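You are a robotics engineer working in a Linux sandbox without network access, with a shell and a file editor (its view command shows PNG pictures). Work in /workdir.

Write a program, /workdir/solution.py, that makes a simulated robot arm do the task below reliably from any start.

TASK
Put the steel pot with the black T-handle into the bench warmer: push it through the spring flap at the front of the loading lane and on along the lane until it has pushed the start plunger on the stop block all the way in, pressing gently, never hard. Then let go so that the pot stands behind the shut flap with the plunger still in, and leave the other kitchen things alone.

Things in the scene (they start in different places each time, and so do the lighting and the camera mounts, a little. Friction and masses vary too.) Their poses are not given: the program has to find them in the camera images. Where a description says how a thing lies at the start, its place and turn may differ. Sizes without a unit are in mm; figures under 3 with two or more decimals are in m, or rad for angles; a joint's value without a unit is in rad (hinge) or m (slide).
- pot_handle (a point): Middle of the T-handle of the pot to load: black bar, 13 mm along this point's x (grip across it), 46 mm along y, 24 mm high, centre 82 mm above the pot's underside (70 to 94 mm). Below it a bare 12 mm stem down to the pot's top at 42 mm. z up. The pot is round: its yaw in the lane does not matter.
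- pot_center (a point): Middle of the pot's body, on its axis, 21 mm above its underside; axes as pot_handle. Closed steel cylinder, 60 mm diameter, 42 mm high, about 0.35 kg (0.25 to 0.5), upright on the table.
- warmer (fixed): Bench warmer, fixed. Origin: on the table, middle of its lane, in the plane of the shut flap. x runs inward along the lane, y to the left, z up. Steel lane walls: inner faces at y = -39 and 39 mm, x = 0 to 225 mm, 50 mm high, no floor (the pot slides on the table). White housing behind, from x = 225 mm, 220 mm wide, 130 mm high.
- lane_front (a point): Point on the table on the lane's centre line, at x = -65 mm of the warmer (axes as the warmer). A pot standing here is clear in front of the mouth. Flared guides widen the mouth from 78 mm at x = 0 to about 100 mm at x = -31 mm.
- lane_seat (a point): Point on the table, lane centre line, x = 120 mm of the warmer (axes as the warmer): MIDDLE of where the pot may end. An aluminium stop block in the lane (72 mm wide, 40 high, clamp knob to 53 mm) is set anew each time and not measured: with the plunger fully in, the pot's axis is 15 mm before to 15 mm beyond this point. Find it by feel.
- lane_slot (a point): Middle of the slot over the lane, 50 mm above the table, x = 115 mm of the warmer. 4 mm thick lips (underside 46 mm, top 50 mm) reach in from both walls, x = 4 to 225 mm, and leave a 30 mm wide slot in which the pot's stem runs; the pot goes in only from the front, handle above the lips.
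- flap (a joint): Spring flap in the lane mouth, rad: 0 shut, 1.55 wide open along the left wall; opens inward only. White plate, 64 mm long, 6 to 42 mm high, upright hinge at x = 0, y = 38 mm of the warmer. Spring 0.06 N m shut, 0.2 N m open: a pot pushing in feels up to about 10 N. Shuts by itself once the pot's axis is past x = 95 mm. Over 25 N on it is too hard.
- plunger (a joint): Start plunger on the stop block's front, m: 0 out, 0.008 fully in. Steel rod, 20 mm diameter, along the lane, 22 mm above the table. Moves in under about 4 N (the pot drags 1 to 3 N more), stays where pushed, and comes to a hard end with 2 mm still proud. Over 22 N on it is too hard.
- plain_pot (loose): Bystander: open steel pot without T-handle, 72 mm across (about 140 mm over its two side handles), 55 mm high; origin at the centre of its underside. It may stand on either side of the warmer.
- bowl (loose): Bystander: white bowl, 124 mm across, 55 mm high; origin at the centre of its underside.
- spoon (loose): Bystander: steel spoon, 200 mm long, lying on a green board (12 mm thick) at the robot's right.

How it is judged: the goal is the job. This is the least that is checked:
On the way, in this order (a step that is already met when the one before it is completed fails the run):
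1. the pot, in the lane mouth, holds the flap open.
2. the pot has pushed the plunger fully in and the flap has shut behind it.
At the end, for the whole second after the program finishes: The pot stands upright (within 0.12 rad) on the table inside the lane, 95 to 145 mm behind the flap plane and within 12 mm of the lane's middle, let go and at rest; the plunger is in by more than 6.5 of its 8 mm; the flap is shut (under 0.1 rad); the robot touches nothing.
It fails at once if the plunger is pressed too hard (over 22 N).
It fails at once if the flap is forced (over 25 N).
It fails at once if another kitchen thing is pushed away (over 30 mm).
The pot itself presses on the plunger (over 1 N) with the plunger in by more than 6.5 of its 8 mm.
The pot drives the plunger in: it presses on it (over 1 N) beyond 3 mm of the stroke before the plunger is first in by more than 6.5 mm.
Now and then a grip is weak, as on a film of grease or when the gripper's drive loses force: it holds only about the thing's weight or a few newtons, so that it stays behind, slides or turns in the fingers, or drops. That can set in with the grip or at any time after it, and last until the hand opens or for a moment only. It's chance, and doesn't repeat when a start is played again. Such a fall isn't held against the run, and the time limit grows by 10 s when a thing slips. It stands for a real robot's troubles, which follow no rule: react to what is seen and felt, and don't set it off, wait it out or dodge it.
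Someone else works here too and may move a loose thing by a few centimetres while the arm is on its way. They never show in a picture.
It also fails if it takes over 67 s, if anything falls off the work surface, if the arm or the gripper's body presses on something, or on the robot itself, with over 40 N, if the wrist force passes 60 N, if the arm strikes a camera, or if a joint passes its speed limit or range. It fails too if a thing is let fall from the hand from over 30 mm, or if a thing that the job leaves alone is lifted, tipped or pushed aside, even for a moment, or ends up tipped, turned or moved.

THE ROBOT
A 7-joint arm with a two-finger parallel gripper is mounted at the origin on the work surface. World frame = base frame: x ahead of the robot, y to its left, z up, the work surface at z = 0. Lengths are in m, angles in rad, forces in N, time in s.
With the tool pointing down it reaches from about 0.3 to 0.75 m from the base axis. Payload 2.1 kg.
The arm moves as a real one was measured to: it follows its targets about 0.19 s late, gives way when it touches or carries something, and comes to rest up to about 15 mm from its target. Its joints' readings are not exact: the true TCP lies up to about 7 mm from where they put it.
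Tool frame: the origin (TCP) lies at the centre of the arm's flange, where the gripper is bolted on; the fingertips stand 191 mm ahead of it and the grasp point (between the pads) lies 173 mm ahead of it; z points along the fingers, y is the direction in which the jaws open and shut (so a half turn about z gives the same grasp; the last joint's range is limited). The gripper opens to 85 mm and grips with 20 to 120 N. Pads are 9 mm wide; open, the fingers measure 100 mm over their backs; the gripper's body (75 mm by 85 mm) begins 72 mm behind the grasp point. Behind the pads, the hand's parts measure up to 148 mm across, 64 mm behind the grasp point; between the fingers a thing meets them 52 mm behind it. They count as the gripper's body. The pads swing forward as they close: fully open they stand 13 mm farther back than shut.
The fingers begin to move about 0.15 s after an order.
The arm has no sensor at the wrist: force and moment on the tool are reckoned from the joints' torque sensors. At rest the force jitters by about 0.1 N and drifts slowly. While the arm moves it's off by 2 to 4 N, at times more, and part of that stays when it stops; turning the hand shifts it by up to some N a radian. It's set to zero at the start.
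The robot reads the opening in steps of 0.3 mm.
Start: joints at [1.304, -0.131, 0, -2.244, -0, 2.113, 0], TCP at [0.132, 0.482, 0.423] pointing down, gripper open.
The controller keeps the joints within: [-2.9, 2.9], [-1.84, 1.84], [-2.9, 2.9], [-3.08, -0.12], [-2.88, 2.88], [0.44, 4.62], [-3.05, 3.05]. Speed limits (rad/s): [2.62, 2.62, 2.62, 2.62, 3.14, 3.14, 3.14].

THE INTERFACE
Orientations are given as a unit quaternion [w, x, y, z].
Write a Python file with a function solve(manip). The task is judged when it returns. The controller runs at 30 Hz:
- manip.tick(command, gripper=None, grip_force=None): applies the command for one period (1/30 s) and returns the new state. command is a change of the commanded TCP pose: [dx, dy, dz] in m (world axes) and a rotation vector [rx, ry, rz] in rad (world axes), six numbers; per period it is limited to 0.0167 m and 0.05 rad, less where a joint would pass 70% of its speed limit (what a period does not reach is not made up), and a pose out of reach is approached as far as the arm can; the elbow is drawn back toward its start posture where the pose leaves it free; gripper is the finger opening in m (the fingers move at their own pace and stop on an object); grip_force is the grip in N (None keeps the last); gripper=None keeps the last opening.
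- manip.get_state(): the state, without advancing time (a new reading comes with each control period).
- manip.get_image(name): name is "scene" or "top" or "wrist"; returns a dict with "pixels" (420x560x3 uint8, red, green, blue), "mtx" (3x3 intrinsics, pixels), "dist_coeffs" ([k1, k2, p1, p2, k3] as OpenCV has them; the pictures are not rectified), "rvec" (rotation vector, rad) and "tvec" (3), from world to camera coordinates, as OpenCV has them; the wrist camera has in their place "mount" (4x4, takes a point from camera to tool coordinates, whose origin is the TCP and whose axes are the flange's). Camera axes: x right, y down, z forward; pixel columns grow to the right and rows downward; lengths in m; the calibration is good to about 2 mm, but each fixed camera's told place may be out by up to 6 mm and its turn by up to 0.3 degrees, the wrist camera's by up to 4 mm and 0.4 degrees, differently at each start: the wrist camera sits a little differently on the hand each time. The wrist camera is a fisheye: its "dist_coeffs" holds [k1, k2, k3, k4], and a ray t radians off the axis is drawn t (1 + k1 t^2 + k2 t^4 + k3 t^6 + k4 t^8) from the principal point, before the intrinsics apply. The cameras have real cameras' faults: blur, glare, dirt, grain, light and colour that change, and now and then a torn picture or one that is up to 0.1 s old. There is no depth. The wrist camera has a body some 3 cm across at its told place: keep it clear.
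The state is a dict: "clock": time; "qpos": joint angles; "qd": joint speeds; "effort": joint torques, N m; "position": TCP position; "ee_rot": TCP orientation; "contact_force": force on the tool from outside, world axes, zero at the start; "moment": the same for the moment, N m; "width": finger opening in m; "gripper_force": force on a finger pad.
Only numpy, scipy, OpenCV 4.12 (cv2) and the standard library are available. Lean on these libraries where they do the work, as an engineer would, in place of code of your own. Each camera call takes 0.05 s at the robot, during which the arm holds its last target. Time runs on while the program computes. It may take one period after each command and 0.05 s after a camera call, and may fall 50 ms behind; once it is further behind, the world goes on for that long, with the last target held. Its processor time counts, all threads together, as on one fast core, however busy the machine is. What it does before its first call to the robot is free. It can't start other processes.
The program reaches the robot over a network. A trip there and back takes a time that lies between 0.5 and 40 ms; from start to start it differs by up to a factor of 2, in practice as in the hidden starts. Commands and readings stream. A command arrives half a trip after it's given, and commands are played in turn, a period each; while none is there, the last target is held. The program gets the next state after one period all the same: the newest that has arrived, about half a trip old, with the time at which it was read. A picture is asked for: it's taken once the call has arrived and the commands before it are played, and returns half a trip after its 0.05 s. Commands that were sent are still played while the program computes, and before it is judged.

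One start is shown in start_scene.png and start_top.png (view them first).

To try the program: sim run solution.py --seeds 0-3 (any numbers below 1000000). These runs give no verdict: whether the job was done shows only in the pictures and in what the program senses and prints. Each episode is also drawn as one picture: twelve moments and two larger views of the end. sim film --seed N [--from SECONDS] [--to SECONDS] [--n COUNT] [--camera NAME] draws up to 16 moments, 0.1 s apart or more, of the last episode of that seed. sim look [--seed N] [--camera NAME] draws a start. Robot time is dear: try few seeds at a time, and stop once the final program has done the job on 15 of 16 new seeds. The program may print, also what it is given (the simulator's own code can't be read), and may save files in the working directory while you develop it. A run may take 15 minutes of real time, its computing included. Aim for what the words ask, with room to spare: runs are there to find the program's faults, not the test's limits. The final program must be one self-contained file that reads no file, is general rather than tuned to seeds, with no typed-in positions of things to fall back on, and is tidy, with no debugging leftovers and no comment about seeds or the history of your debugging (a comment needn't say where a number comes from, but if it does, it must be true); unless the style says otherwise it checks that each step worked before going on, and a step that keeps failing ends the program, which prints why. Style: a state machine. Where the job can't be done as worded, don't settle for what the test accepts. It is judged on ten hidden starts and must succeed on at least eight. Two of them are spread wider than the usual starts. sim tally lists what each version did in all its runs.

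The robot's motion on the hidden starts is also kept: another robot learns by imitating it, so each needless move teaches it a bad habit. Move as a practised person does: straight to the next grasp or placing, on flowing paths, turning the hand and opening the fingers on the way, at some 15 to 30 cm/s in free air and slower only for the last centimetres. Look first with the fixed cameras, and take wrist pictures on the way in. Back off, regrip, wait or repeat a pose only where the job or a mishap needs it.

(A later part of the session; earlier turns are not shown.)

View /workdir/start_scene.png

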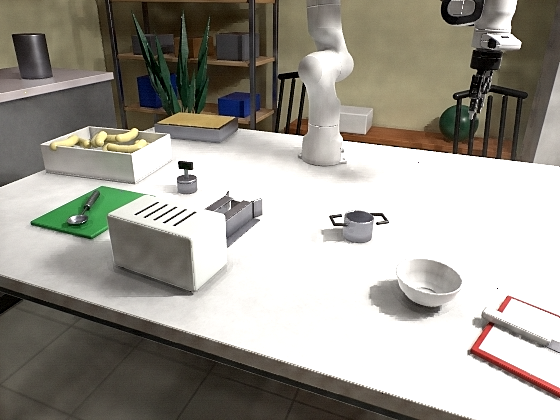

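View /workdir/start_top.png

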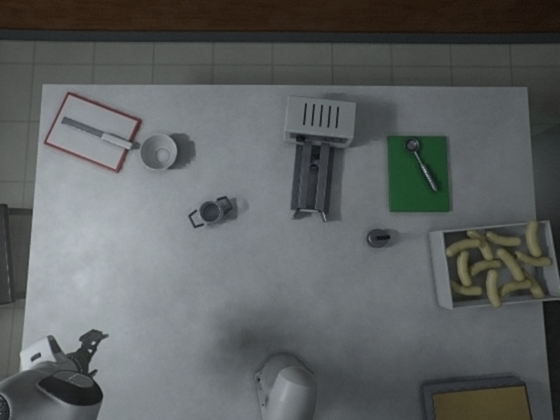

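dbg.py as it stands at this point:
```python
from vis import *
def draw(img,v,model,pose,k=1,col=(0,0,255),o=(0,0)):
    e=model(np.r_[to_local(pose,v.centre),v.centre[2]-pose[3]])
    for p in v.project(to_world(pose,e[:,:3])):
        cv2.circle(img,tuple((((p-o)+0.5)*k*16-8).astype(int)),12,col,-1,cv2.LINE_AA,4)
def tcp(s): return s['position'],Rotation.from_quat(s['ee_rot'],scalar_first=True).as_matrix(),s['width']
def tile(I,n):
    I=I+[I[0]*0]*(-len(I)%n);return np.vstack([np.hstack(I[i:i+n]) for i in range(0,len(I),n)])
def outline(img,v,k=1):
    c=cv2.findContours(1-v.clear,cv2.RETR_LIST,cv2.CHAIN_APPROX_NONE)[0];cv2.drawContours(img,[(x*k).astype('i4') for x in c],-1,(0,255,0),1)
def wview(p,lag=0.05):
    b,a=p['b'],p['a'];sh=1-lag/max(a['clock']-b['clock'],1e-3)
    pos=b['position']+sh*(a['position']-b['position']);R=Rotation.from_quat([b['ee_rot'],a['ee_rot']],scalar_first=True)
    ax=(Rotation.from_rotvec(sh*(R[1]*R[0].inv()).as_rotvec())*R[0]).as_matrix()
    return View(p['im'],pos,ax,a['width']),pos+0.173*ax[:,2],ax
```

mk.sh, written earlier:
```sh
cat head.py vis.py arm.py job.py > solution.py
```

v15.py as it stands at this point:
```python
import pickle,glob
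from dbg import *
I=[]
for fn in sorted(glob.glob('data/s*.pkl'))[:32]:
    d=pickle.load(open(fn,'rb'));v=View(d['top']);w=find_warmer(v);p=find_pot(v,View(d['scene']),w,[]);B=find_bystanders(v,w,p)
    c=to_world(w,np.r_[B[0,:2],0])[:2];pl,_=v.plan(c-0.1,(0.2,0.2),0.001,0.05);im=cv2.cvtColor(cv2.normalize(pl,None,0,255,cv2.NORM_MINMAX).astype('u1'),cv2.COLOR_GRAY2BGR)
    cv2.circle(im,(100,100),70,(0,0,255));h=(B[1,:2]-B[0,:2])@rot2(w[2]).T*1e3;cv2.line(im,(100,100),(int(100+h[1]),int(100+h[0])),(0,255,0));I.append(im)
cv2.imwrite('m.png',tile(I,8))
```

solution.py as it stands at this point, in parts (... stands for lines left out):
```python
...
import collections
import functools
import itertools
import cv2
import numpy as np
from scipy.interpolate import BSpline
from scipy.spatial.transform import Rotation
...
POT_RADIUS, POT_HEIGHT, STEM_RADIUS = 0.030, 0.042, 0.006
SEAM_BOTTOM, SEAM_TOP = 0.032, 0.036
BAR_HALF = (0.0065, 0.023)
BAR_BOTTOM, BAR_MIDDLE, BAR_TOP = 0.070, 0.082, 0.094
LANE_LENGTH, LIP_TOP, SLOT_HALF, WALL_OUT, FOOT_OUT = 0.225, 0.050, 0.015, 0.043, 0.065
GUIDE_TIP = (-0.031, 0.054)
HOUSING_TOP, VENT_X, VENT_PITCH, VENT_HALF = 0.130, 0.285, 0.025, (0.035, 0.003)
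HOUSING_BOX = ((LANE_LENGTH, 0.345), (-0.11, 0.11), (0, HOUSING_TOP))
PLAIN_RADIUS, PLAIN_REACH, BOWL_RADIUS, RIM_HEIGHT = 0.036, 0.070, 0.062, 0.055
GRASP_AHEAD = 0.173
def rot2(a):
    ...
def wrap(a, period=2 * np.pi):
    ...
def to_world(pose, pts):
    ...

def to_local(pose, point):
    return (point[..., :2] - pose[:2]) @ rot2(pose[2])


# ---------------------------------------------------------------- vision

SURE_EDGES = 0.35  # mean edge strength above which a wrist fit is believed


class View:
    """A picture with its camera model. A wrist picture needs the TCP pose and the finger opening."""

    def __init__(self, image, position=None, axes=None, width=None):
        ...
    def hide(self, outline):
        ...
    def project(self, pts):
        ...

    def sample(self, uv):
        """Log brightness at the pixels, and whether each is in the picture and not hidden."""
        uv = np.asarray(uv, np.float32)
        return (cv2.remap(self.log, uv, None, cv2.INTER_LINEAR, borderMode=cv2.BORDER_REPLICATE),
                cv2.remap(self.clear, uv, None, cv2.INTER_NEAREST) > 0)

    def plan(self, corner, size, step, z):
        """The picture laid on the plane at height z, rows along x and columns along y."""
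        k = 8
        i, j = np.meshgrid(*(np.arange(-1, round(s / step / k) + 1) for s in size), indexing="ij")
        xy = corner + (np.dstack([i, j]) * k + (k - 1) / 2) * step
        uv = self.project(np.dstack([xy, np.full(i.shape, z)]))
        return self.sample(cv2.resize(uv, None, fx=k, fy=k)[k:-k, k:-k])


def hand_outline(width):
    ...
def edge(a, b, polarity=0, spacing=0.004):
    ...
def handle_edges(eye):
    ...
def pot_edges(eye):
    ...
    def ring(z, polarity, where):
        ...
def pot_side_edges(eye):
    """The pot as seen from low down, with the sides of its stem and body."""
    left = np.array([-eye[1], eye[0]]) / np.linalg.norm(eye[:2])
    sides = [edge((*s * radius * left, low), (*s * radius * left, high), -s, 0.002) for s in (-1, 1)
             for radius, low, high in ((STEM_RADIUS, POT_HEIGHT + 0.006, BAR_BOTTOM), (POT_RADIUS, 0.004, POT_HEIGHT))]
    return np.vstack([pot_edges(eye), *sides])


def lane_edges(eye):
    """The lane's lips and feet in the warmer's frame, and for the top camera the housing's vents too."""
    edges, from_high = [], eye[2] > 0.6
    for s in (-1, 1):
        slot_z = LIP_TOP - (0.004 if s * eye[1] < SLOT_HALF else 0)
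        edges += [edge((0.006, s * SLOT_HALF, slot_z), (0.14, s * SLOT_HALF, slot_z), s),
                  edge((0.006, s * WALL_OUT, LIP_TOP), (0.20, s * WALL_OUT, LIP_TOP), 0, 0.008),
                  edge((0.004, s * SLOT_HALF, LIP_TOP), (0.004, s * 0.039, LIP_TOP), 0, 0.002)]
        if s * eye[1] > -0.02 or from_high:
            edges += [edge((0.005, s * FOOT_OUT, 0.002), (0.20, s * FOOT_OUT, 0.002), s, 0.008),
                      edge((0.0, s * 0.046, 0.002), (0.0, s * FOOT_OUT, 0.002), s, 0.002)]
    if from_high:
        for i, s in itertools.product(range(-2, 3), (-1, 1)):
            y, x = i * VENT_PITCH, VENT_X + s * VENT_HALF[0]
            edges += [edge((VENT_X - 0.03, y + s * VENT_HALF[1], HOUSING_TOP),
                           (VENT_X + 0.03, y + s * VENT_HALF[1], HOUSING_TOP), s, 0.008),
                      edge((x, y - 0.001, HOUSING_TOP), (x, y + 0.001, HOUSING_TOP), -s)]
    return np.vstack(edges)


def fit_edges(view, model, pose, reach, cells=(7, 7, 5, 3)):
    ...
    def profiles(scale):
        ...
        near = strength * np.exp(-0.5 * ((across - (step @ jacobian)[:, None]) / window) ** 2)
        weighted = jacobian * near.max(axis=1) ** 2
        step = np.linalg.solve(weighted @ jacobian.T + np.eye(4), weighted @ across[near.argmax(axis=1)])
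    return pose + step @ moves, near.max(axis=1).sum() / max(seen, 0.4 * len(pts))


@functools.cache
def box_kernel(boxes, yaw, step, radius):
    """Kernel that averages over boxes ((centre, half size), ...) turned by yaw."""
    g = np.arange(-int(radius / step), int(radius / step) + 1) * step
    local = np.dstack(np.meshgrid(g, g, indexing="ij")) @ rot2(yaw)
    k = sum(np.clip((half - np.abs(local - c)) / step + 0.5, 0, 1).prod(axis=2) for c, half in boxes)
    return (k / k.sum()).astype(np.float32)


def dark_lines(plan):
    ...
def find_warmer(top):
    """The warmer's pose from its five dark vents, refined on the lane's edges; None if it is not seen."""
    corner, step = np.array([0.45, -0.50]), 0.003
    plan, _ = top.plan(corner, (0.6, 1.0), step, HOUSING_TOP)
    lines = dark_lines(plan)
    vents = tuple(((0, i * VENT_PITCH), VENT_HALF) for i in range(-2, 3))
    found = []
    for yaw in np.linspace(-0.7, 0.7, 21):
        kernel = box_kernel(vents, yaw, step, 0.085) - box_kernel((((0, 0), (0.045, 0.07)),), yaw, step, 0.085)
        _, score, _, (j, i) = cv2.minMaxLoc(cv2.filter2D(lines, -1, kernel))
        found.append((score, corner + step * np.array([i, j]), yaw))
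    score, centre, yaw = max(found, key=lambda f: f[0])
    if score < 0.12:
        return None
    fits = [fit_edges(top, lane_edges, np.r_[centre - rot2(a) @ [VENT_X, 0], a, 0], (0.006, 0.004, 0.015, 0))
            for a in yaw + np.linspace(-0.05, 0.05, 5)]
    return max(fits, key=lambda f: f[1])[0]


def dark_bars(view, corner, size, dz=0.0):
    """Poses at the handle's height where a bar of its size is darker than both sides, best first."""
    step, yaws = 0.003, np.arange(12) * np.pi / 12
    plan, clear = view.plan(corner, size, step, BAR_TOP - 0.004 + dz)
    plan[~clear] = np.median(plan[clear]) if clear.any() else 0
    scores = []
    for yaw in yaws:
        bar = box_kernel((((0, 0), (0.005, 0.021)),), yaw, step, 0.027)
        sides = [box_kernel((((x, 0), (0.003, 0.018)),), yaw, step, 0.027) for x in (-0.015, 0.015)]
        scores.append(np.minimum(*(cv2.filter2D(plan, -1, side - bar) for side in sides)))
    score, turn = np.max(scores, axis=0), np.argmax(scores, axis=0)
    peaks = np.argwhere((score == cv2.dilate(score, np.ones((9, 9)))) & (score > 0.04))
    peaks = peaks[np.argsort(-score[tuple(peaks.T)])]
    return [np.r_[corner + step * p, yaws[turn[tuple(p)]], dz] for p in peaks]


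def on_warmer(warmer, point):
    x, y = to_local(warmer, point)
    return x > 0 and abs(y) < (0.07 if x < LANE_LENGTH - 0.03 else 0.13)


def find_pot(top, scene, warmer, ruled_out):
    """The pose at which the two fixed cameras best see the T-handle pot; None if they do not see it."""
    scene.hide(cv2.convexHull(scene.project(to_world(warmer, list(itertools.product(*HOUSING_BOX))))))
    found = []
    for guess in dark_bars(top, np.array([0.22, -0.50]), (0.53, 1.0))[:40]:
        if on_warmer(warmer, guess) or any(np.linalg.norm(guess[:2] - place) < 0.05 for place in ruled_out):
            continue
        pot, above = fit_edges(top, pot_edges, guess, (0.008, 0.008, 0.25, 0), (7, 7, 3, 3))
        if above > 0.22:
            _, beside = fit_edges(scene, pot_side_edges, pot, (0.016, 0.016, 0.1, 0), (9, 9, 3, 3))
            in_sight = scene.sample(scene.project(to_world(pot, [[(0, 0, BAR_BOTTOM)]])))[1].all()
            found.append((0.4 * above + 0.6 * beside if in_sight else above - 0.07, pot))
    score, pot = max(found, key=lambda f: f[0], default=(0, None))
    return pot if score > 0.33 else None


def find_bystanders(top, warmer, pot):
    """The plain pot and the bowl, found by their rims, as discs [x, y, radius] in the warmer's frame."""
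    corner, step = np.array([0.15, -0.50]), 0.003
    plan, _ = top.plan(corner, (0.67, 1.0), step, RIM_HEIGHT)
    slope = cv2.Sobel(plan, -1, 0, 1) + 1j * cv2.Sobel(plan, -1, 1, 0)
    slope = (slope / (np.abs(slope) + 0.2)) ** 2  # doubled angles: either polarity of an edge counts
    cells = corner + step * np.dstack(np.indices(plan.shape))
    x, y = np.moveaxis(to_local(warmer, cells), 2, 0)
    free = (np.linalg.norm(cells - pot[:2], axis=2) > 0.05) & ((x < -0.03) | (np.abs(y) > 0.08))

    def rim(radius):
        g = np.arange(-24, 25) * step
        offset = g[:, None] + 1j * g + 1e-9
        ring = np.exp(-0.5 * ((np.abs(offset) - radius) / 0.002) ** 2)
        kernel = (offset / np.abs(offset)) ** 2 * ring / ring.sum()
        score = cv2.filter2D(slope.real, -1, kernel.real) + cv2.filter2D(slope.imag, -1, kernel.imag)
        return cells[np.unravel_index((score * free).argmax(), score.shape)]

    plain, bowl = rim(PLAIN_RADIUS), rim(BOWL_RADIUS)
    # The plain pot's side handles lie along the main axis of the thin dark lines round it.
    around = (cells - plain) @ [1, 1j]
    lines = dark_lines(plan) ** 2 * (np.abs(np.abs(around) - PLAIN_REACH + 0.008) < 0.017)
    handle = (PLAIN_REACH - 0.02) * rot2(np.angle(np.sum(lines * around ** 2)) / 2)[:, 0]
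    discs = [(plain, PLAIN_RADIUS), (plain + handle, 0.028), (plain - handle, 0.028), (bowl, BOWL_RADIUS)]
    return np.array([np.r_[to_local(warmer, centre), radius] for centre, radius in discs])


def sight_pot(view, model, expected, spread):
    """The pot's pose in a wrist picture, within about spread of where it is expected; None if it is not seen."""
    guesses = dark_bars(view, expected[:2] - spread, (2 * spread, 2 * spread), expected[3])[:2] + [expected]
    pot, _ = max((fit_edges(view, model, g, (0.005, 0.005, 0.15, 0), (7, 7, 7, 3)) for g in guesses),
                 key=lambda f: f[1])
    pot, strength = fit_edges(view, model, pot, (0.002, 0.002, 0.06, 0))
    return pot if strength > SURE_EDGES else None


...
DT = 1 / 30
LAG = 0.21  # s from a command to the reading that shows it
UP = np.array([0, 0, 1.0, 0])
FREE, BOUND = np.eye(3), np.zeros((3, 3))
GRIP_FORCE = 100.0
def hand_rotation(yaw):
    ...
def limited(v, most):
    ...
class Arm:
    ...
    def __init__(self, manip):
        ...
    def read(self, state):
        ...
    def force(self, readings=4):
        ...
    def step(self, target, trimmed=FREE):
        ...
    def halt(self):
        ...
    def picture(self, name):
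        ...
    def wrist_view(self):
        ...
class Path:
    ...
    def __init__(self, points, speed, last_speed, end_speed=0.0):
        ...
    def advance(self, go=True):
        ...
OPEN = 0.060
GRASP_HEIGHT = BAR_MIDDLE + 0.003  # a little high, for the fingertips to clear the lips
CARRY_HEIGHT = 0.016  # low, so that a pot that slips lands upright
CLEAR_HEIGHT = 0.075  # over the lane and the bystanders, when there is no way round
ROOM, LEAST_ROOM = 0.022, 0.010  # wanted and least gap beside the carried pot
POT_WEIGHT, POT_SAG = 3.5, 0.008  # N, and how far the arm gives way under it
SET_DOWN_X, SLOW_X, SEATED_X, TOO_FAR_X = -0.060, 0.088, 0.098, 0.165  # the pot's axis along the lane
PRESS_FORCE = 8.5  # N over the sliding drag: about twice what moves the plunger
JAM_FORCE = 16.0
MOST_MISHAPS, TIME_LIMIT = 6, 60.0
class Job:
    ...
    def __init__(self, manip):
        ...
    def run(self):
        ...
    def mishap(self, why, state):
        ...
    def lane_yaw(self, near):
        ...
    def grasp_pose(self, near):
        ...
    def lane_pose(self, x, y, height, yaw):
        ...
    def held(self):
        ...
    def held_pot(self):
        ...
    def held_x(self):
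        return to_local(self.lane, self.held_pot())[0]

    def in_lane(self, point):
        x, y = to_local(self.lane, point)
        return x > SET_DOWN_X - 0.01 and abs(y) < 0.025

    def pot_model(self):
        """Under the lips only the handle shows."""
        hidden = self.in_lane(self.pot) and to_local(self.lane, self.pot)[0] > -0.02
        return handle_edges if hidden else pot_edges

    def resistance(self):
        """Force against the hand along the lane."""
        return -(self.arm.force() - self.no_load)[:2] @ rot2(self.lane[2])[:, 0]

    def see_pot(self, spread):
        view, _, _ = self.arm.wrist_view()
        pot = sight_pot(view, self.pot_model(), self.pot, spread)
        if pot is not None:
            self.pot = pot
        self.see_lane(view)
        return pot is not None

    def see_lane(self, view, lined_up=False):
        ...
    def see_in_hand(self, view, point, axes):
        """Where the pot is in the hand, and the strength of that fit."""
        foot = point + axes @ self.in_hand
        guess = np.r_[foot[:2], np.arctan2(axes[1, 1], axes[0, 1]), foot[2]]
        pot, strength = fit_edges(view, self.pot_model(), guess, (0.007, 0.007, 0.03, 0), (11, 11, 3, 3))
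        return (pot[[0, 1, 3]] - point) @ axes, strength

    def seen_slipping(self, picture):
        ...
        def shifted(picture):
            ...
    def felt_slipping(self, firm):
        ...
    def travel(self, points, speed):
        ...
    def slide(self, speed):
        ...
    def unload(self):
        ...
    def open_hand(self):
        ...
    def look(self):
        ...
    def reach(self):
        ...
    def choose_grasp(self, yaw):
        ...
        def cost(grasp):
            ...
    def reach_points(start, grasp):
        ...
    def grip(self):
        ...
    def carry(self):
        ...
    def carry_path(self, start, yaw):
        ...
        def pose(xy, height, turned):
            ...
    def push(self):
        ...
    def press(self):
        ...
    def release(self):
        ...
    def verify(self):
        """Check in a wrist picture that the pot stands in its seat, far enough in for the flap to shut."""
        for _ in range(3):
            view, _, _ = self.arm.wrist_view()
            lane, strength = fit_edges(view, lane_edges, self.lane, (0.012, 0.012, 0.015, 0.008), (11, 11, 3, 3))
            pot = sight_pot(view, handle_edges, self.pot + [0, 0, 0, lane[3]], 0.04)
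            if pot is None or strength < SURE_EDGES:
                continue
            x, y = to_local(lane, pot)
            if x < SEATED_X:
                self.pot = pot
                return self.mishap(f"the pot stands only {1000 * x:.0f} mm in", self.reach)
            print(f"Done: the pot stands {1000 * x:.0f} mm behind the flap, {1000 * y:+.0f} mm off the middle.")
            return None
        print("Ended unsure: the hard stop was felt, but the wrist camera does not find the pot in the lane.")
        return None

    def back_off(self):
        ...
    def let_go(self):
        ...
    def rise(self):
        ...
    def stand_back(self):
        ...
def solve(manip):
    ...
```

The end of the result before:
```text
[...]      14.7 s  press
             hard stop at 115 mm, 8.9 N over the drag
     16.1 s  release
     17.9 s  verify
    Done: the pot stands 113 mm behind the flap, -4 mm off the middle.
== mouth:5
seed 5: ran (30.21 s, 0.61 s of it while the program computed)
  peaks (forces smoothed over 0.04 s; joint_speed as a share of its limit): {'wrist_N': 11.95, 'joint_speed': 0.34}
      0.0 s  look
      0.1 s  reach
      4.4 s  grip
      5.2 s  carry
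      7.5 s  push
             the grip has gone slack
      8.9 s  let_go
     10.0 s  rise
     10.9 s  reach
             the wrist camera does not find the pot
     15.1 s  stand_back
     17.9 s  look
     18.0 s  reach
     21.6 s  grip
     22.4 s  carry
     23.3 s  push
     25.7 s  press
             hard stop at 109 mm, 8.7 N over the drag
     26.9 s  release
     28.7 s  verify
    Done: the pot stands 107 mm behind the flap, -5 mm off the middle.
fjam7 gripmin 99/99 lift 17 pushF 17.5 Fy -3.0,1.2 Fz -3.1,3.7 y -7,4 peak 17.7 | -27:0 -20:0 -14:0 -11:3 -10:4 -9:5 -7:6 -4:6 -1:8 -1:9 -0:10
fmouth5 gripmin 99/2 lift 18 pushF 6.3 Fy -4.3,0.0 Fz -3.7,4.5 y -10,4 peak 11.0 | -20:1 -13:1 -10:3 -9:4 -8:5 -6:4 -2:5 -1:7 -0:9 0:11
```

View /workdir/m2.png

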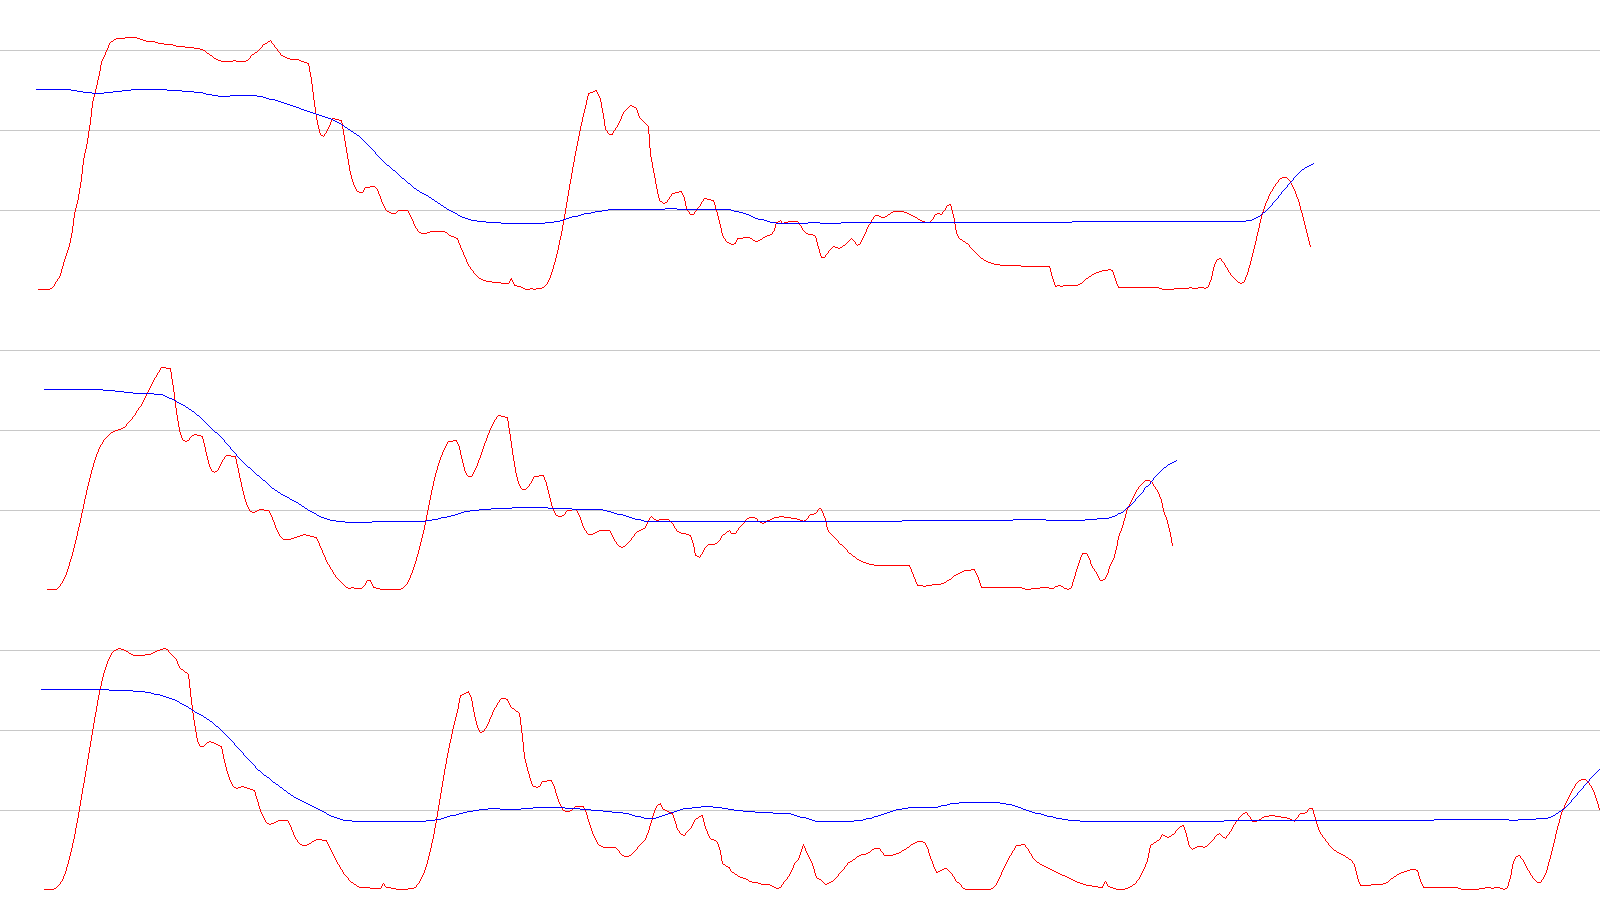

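```bash
cd /workdir; cat > v17.py <<'E'
import pickle
from dbg import *
np.set_printoptions(precision=3,suppress=True,linewidth=200)
d=pickle.load(open('data/fmouth5.pkl','rb'));I=[]
for p in d['pics']:
    if p['name']=='wrist' and 8.5<p['a']['clock']<12.6:
        v,g,ax=wview(p);print(p['tag'],to_local(p['lane'],p['pot']),p['pot']);img=p['im']['pixels'][...,::-1].copy()
        for m in (handle_edges,pot_edges):
            for gs in dark_bars(v,p['pot'][:2]-.075,(.15,.15))[:4]:
                q,s=fit_edges(v,m,gs,(0.005,0.005,0.15,0),(7,7,7,3));print('   ',m.__name__,to_local(p['lane'],q),round(q[2],2),round(s,2))
        draw(img,v,handle_edges,p['pot']);I.append(img)
cv2.imwrite('m.png',tile(I,3))
E
python3 v17.py
```

View /workdir/m.png

```text
let_go [ 0.017 -0.007] [0.521 0.095 3.051 0.   ]
    handle_edges [ 0.086 -0.015] 1.47 0.32
    handle_edges [ 0.032 -0.062] 1.46 0.43
    handle_edges [ 0.022 -0.014] 0.66 0.23
    handle_edges [ 0.027 -0.028] 2.79 0.16
    pot_edges [ 0.086 -0.015] 1.47 0.25
    pot_edges [ 0.032 -0.062] 1.46 0.37
    pot_edges [ 0.022 -0.012] 0.67 0.21
    pot_edges [ 0.027 -0.029] 2.8 0.18
rise [ 0.031 -0.062] [0.531 0.038 1.471 0.   ]
    handle_edges [ 0.081 -0.013] 1.48 0.28
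    handle_edges [ 0.028 -0.061] 1.45 0.36
    handle_edges [ 0.029 -0.013] 1.48 0.36
    handle_edges [ 0.097 -0.053] 1.67 0.27
    pot_edges [ 0.08  -0.013] 1.47 0.23
    pot_edges [ 0.028 -0.06 ] 1.41 0.3
    pot_edges [ 0.03  -0.013] 1.47 0.32
    pot_edges [ 0.101 -0.054] 1.46 0.2
reach [ 0.031 -0.063] [0.531 0.038 1.471 0.   ]
    handle_edges [ 0.095 -0.013] 1.45 0.34
    handle_edges [ 0.027 -0.061] 1.41 0.37
    handle_edges [ 0.095 -0.052] 1.6 0.24
    handle_edges [-0.008 -0.025] 2.96 0.37
    pot_edges [ 0.095 -0.013] 1.46 0.26
    pot_edges [ 0.027 -0.061] 1.41 0.31
    pot_edges [ 0.086 -0.054] 1.68 0.22
    pot_edges [-0.008 -0.025] 2.94 0.29
reach [ 0.031 -0.063] [0.531 0.038 1.471 0.   ]
    handle_edges [ 0.091 -0.014] 1.45 0.35
    handle_edges [ 0.057 -0.014] 1.47 0.23
    handle_edges [ 0.021 -0.061] 1.46 0.37
    handle_edges [ 0.024 -0.014] 1.47 0.43
    pot_edges [ 0.088 -0.014] 1.45 0.23
    pot_edges [ 0.056 -0.014] 1.47 0.19
    pot_edges [ 0.021 -0.061] 1.46 0.3
    pot_edges [ 0.024 -0.014] 1.47 0.34
reach [ 0.031 -0.062] [0.531 0.038 1.471 0.   ]
    handle_edges [ 0.031 -0.013] 1.47 0.22
    handle_edges [ 0.016 -0.063] 1.43 0.35
    handle_edges [-0.007 -0.026] 2.99 0.21
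    handle_edges [-0.045 -0.026] 0.19 0.29
    pot_edges [ 0.032 -0.008] 1.51 0.23
    pot_edges [ 0.016 -0.063] 1.45 0.29
    pot_edges [-0.007 -0.026] 3.01 0.18
    pot_edges [-0.046 -0.026] 0.17 0.23
reach [ 0.031 -0.062] [0.531 0.038 1.471 0.   ]
    handle_edges [ 0.09  -0.012] 1.47 0.29
    handle_edges [ 0.053 -0.012] 1.47 0.21
    handle_edges [ 0.021 -0.006] 1.5 0.35
    handle_edges [-0.016 -0.03 ] 2.61 0.26
    pot_edges [ 0.08  -0.007] 1.49 0.22
    pot_edges [ 0.041 -0.007] 1.48 0.2
    pot_edges [ 0.021 -0.008] 1.46 0.3
    pot_edges [-0.012 -0.028] 2.39 0.24
```

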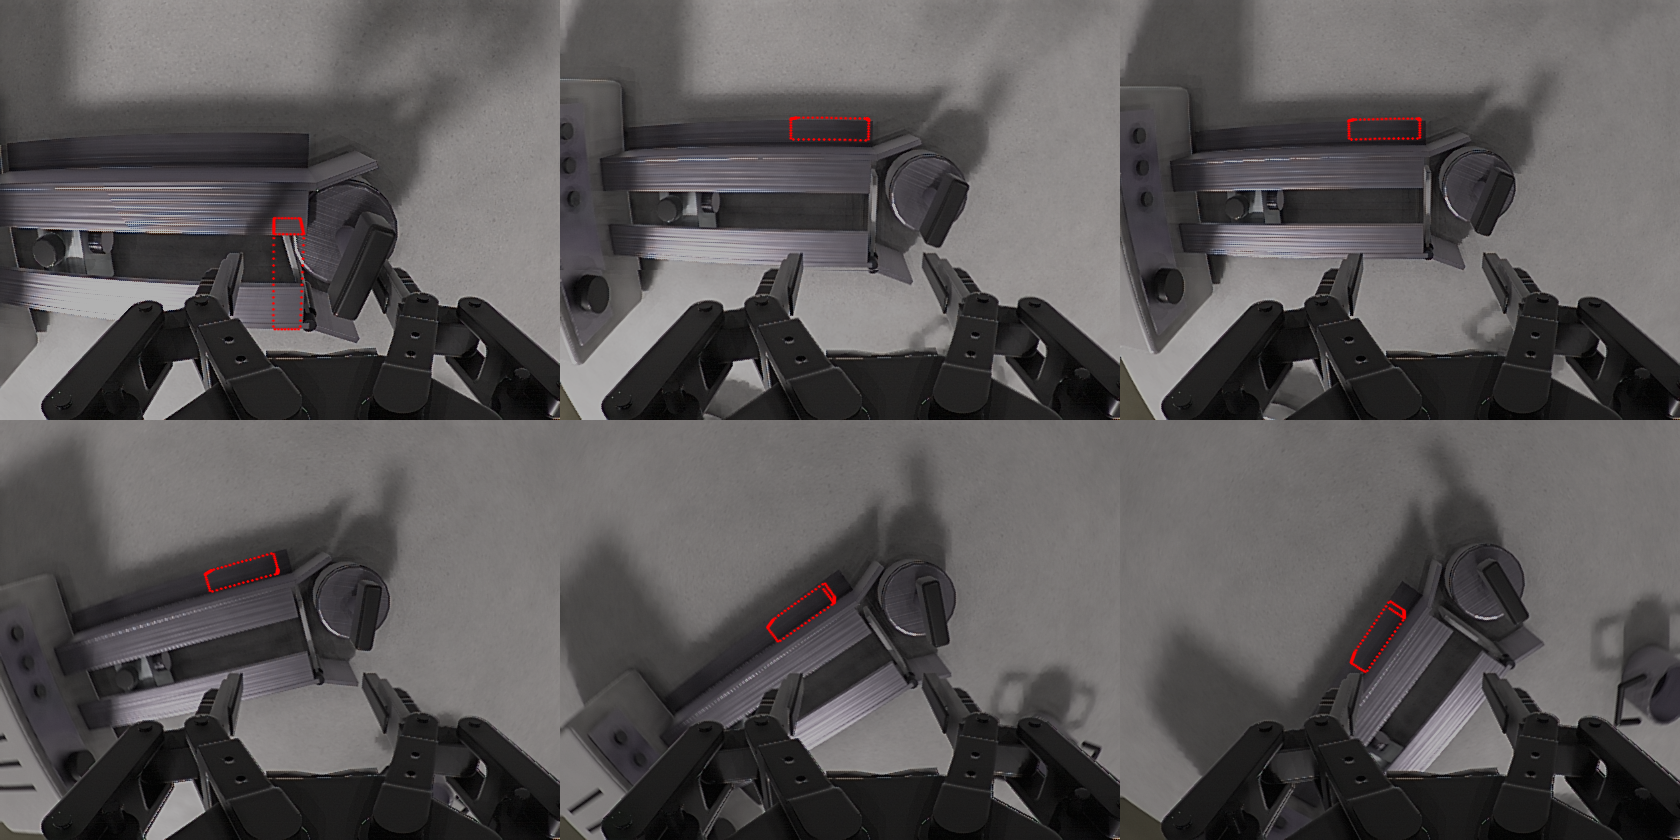

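```bash
cd /workdir; cp solution.py old_solution.py; python3 - <<'E'
def R(a,b):
    global s
    assert a in s,a
    s=s.replace(a,b)
s=open('vis.py').read()
R('''def lane_edges(eye):''','''def pot_edges_by_lane(lane, pot, eye):
    """The pot's edges without those that the lane's walls and lips hide."""
    edges = pot_edges(eye)
    at_lips = eye + (edges[:, :3] - eye) * (eye[2] - LIP_TOP) / (eye[2] - edges[:, 2:3])
    x, y = np.abs(to_local(lane, to_world(pot, at_lips)).clip([0, -1], None)).T
    return edges[(edges[:, 2] > LIP_TOP) | (x == 0) | (y < SLOT_HALF - 0.003) | (y > WALL_OUT)]


def lane_edges(eye):''')
R("x, y = np.abs(to_local(lane, to_world(pot, at_lips)).clip([0, -1], None)).T","x, y = to_local(lane, to_world(pot, at_lips)).T")
R("(x == 0) | (y < SLOT_HALF - 0.003) | (y > WALL_OUT)]","(x < 0) | (np.abs(y) < SLOT_HALF - 0.003) | (np.abs(y) > WALL_OUT)]")
a=s.index("def dark_bars");b=s.index("def on_warmer")
s=s[:a]+'''def rim_score(plan, clear, radius):
    """For each cell of a plan, how well a circle of this radius shows round it."""
    slope = cv2.Sobel(plan, -1, 0, 1) + 1j * cv2.Sobel(plan, -1, 1, 0)
    slope = clear * (slope / (np.abs(slope) + 0.2)) ** 2  # doubled angles: either polarity of an edge counts
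    n = int(radius / PLAN_STEP) + 3
    g = np.arange(-n, n + 1) * PLAN_STEP
    offset = g[:, None] + 1j * g + 1e-9
    ring = np.exp(-0.5 * ((np.abs(offset) - radius) / 0.002) ** 2)
    kernel = (offset / np.abs(offset)) ** 2 * ring / ring.sum()
    return cv2.filter2D(slope.real, -1, kernel.real) + cv2.filter2D(slope.imag, -1, kernel.imag)


def pot_guesses(view, corner, size, dz=0.0):
    """Poses with a dark bar at the handle's height and a circle at the lid's, best first."""
    yaws = np.arange(12) * np.pi / 12
    plan, clear = view.plan(corner, size, BAR_MIDDLE + 0.004 + dz)
    plan[~clear] = np.median(plan[clear]) if clear.any() else 0
    contrasts = []
    for yaw in yaws:
        bar = box_kernel((((0, 0), (0.005, 0.021)),), yaw, 0.03)
        sides = [box_kernel((((x, 0), (0.003, 0.018)),), yaw, 0.03) for x in (-0.016, 0.016)]
        contrasts.append(np.minimum(*(cv2.filter2D(plan, -1, side - bar) for side in sides)))
    score = np.minimum(np.max(contrasts, axis=0), 0.8) + 2 * rim_score(*view.plan(corner, size, SEAM_TOP + dz), POT_RADIUS)
    turn = yaws[np.argmax(contrasts, axis=0)]
    peaks = sorted(map(tuple, np.argwhere(score == cv2.dilate(score, np.ones((9, 9))))), key=lambda p: -score[p])
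    return [np.r_[corner + PLAN_STEP * np.array(p), turn[p], dz] for p in peaks[:40]]


'''+s[b:]
R('''def on_warmer(warmer, point):
    x, y = to_local(warmer, point)
    return x > 0 and abs(y) < (0.07 if x < LANE_LENGTH - 0.03 else 0.13)
''','''def can_stand(warmer, point):
    """Whether the pot can be there: in the lane or clear of the warmer."""
    x, y = to_local(warmer, point)
    if x > LANE_LENGTH - 0.06:
        return abs(y) > 0.13
    return x < 0 or not 0.022 < abs(y) < 0.075
''')
R("dark_bars(top, np.array([0.22, -0.50]), (0.53, 1.0))[:40]","pot_guesses(top, np.array([0.22, -0.50]), (0.53, 1.0))")
R("if on_warmer(warmer, guess) or","if not can_stand(warmer, guess) or")
a=s.index("    corner, step = np.array([0.15, -0.50])");b=s.index("    # The plain pot's side handles")
s=s[:a]+'''    corner = np.array([0.15, -0.50])
    plan, clear = top.plan(corner, (0.67, 1.0), RIM_HEIGHT)
    cells = corner + PLAN_STEP * np.dstack(np.indices(plan.shape))
    x, y = np.moveaxis(to_local(warmer, cells), 2, 0)
    free = (np.linalg.norm(cells - pot[:2], axis=2) > 0.05) & ((x < -0.03) | (np.abs(y) > 0.08))
    plain, bowl = (cells.reshape(-1, 2)[np.argmax(free * rim_score(plan, clear, radius))]
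                   for radius in (PLAIN_RADIUS, BOWL_RADIUS))
'''+s[b:]
a=s.index("def sight_pot")
s=s[:a]+'''def fit_pot(view, lane, guess, reach, cells=(7, 7, 7, 3)):
    return fit_edges(view, functools.partial(pot_edges_by_lane, lane, guess), guess, reach, cells)


def sight_pot(view, lane, expected, spread):
    """The pot's pose in a wrist picture, within about spread of where it is expected; None if it is not seen."""
    guesses = pot_guesses(view, expected[:2] - spread, (2 * spread, 2 * spread), expected[3])
    guesses = [guess for guess in guesses if can_stand(lane, guess)][:3] + [expected]
    pot, _ = max((fit_pot(view, lane, guess, (0.005, 0.005, 0.25, 0)) for guess in guesses), key=lambda f: f[1])
    pot, strength = fit_pot(view, lane, pot, (0.002, 0.002, 0.1, 0))
    return pot if strength > SURE_EDGES else None
'''
R("def plan(self, corner, size, step, z):","def plan(self, corner, size, z):")
R("round(s / step / k)","round(s / PLAN_STEP / k)");R("(k - 1) / 2) * step","(k - 1) / 2) * PLAN_STEP")
R("def box_kernel(boxes, yaw, step, radius):","def box_kernel(boxes, yaw, radius):")
R("g = np.arange(-int(radius / step), int(radius / step) + 1) * step","n = int(radius / PLAN_STEP)\n    g = np.arange(-n, n + 1) * PLAN_STEP")
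R("np.abs(local - c)) / step","np.abs(local - c)) / PLAN_STEP")
R("corner, step = np.array([0.45, -0.50]), 0.003","corner = np.array([0.45, -0.50])")
R("(0.6, 1.0), step, HOUSING_TOP","(0.6, 1.0), HOUSING_TOP");R("yaw, step, 0.085","yaw, 0.085");R("corner + step * np.array([i, j])","corner + PLAN_STEP * np.array([i, j])")
R("SURE_EDGES = 0.35","PLAN_STEP = 0.003  # cell of a picture laid on a level plane\nSURE_EDGES = 0.35")
open('vis.py','w').write(s)
s=open('job.py').read()
a=s.index("    def pot_model");b=s.index("    def resistance");s=s[:a]+s[b:]
R("sight_pot(view, self.pot_model(), self.pot","sight_pot(view, self.lane, self.pot")
R("fit_edges(view, self.pot_model(), guess,","fit_pot(view, self.lane, guess,")
R("sight_pot(view, handle_edges, self.pot","sight_pot(view, lane, self.pot")
open('job.py','w').write(s)
E
sh mk.sh
cat > v18.py <<'E'
import pickle,glob,time
from dbg import *
import old_solution as O
np.set_printoptions(precision=3,suppress=True,linewidth=200)
I=[];T=[];S={}
for fn in sorted(glob.glob('data/[rf]*.pkl')):
  d=pickle.load(open(fn,'rb'))
  for p in d['pics']:
    if p['name']!='wrist' or p['tag'] not in('reach','let_go','rise','verify','grip'):continue
    v,g,ax=wview(p);e=p['pot'].copy();lane=p['lane']
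    if lane.ndim==0 or e.ndim==0:continue
    sp={'rise':.15,'verify':.04,'grip':.04}.get(p['tag'],.075)
    t=time.time();q=sight_pot(v,lane,e,sp);T.append(time.time()-t)
    x,y=to_local(lane,e);o=O.sight_pot(O.View(p['im'],g-0.173*ax[:,2],ax,p['a']['width']),O.handle_edges if x>-.02 and abs(y)<.025 else O.pot_edges,e,sp)
    s=fit_pot(v,lane,q,(.001,.001,.01,0))[1] if q is not None else 0
    if q is not None:S.setdefault(p['tag'],[]).append(s)
    if (q is None)!=(o is None) or (q is not None and (np.linalg.norm(q[:2]-o[:2])>0.003 or abs(wrap(q[2]-o[2],np.pi))>.1)):
        img=p['im']['pixels'][...,::-1].copy()
        if q is not None:draw(img,v,pot_edges,q,col=(0,255,0))
        if o is not None:draw(img,v,handle_edges,o)
        I.append(cv2.putText(cv2.resize(img,None,fx=.7,fy=.7,interpolation=cv2.INTER_AREA),f"{fn[5:-4]} {p['tag']} {s:.2f}",(5,20),0,.6,(0,255,255),2))
print(len(T),np.median(T),max(T),len(I));print({k:np.percentile(v,[0,10,50]) for k,v in S.items()})
cv2.imwrite('m.png',tile(I[:30],5))
bad=0
for fn in sorted(glob.glob('data/s*.pkl')):
    d=pickle.load(open(fn,'rb'));v=View(d['top']);w=find_warmer(v);a=find_pot(v,View(d['scene']),w,[]);b=O.find_pot(O.View(d['top']),O.View(d['scene']),w,[])
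    if a is None or np.linalg.norm(a[:2]-b[:2])>.005 or abs(wrap(a[2]-b[2],np.pi))>.2:print(fn,a,b)
E
python3 v18.py
```

View /workdir/m.png

```text
222 0.019241690635681152 0.027064800262451172 23
{'reach': array([0.357, 0.413, 0.501]), 'grip': array([0.417, 0.453, 0.528]), 'rise': array([0.544, 0.544, 0.552]), 'verify': array([0.413, 0.45 , 0.559]), 'let_go': array([0.361, 0.404, 0.537])}
data/s14.pkl [0.458 0.335 1.789 0.   ] [0.459 0.333 2.141 0.   ]
data/s7.pkl [0.518 0.35  0.289 0.   ] [0.519 0.35  0.492 0.   ]
```

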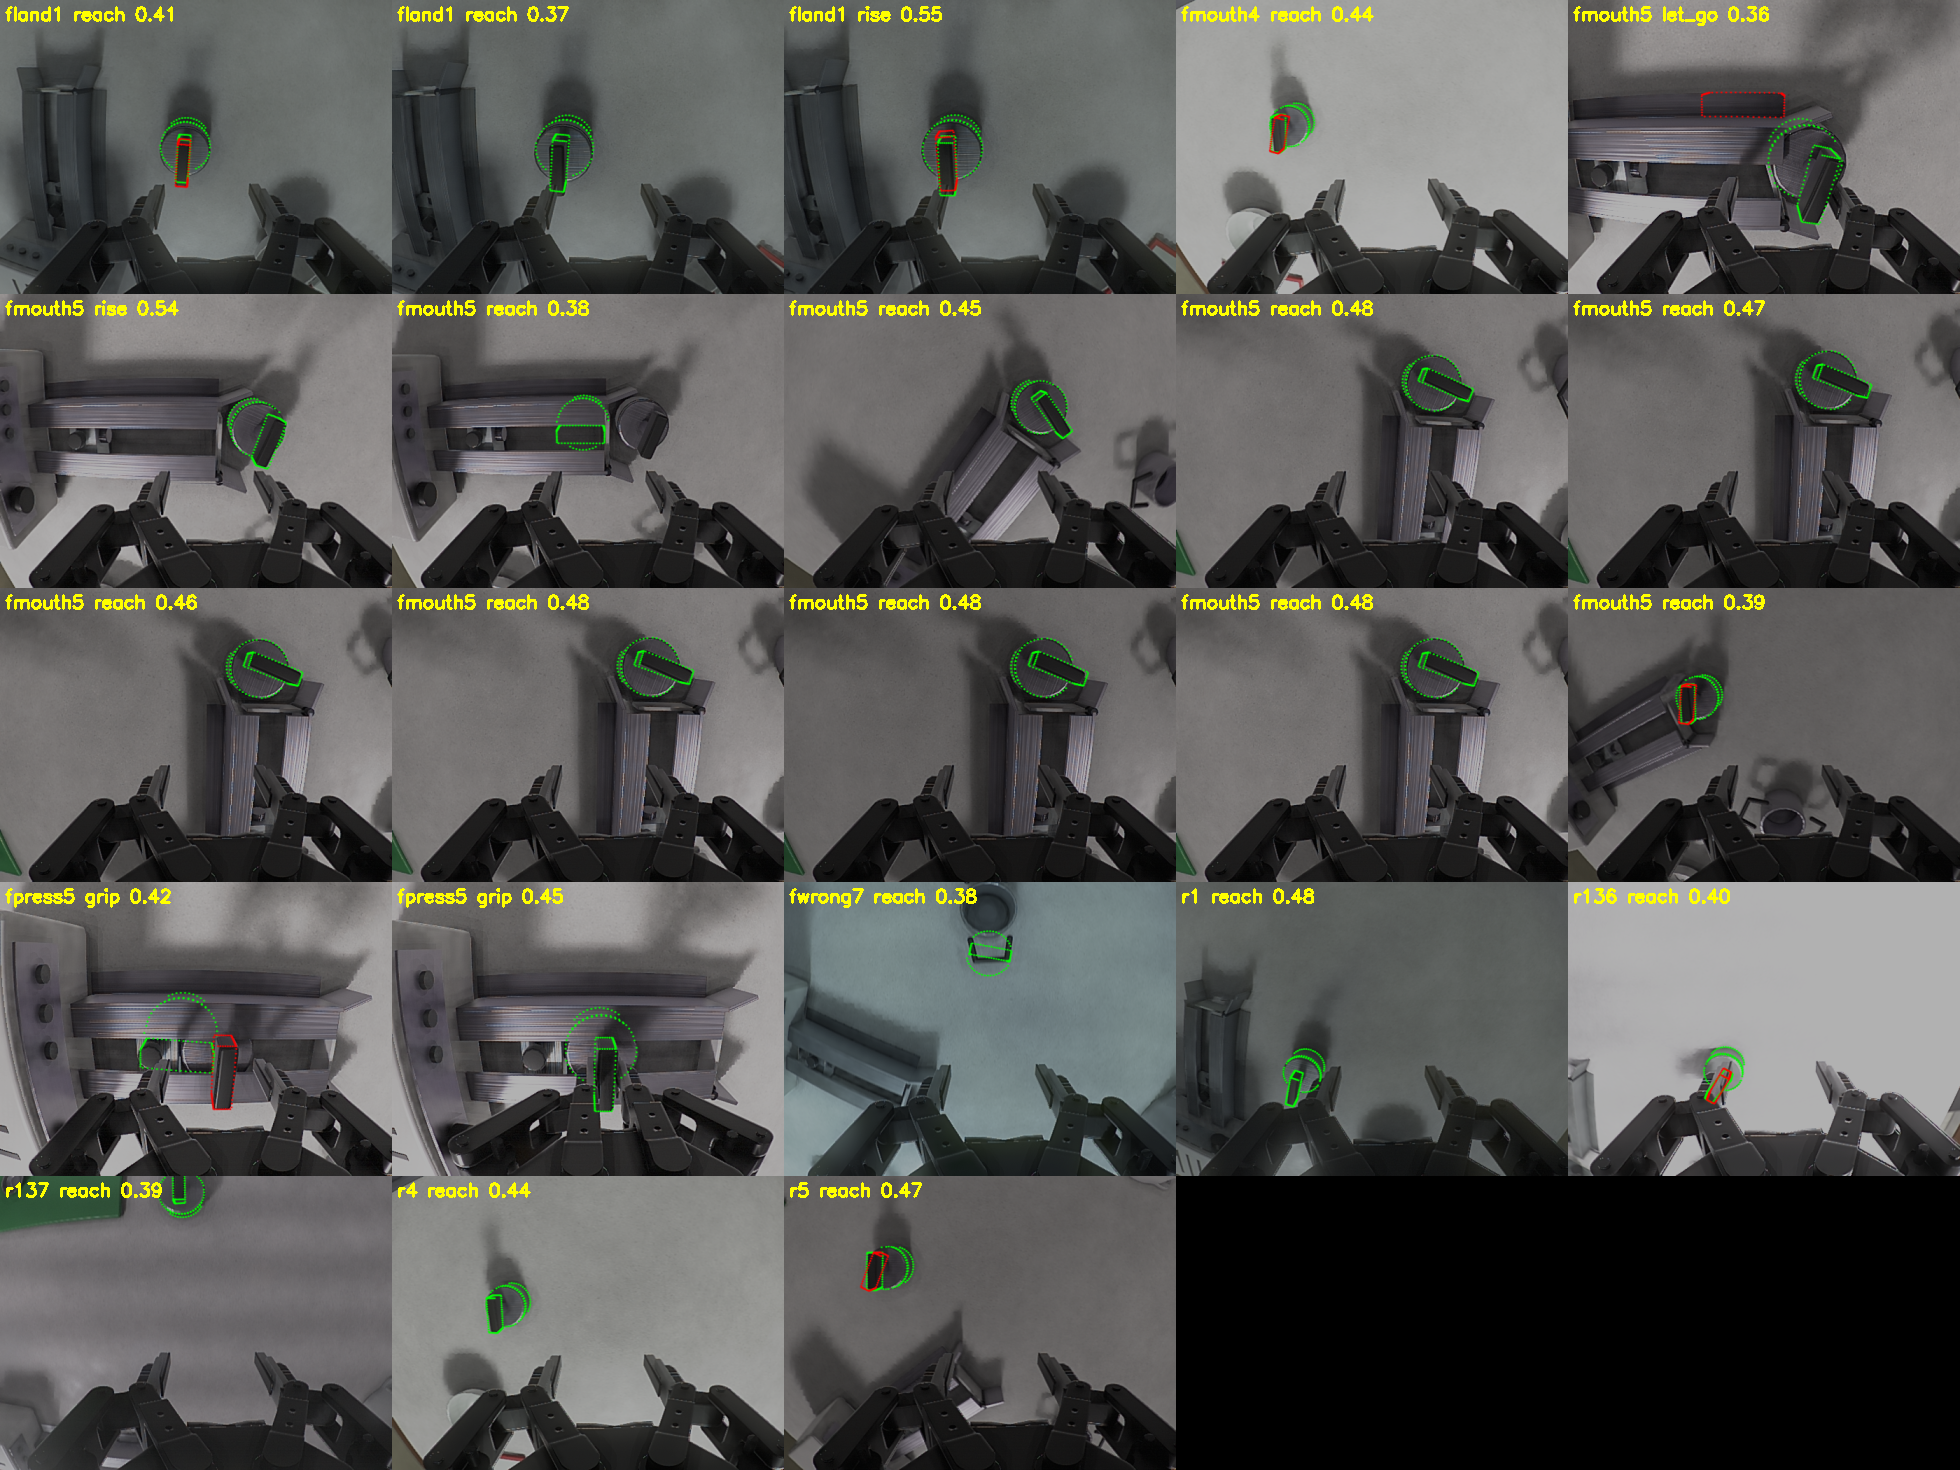

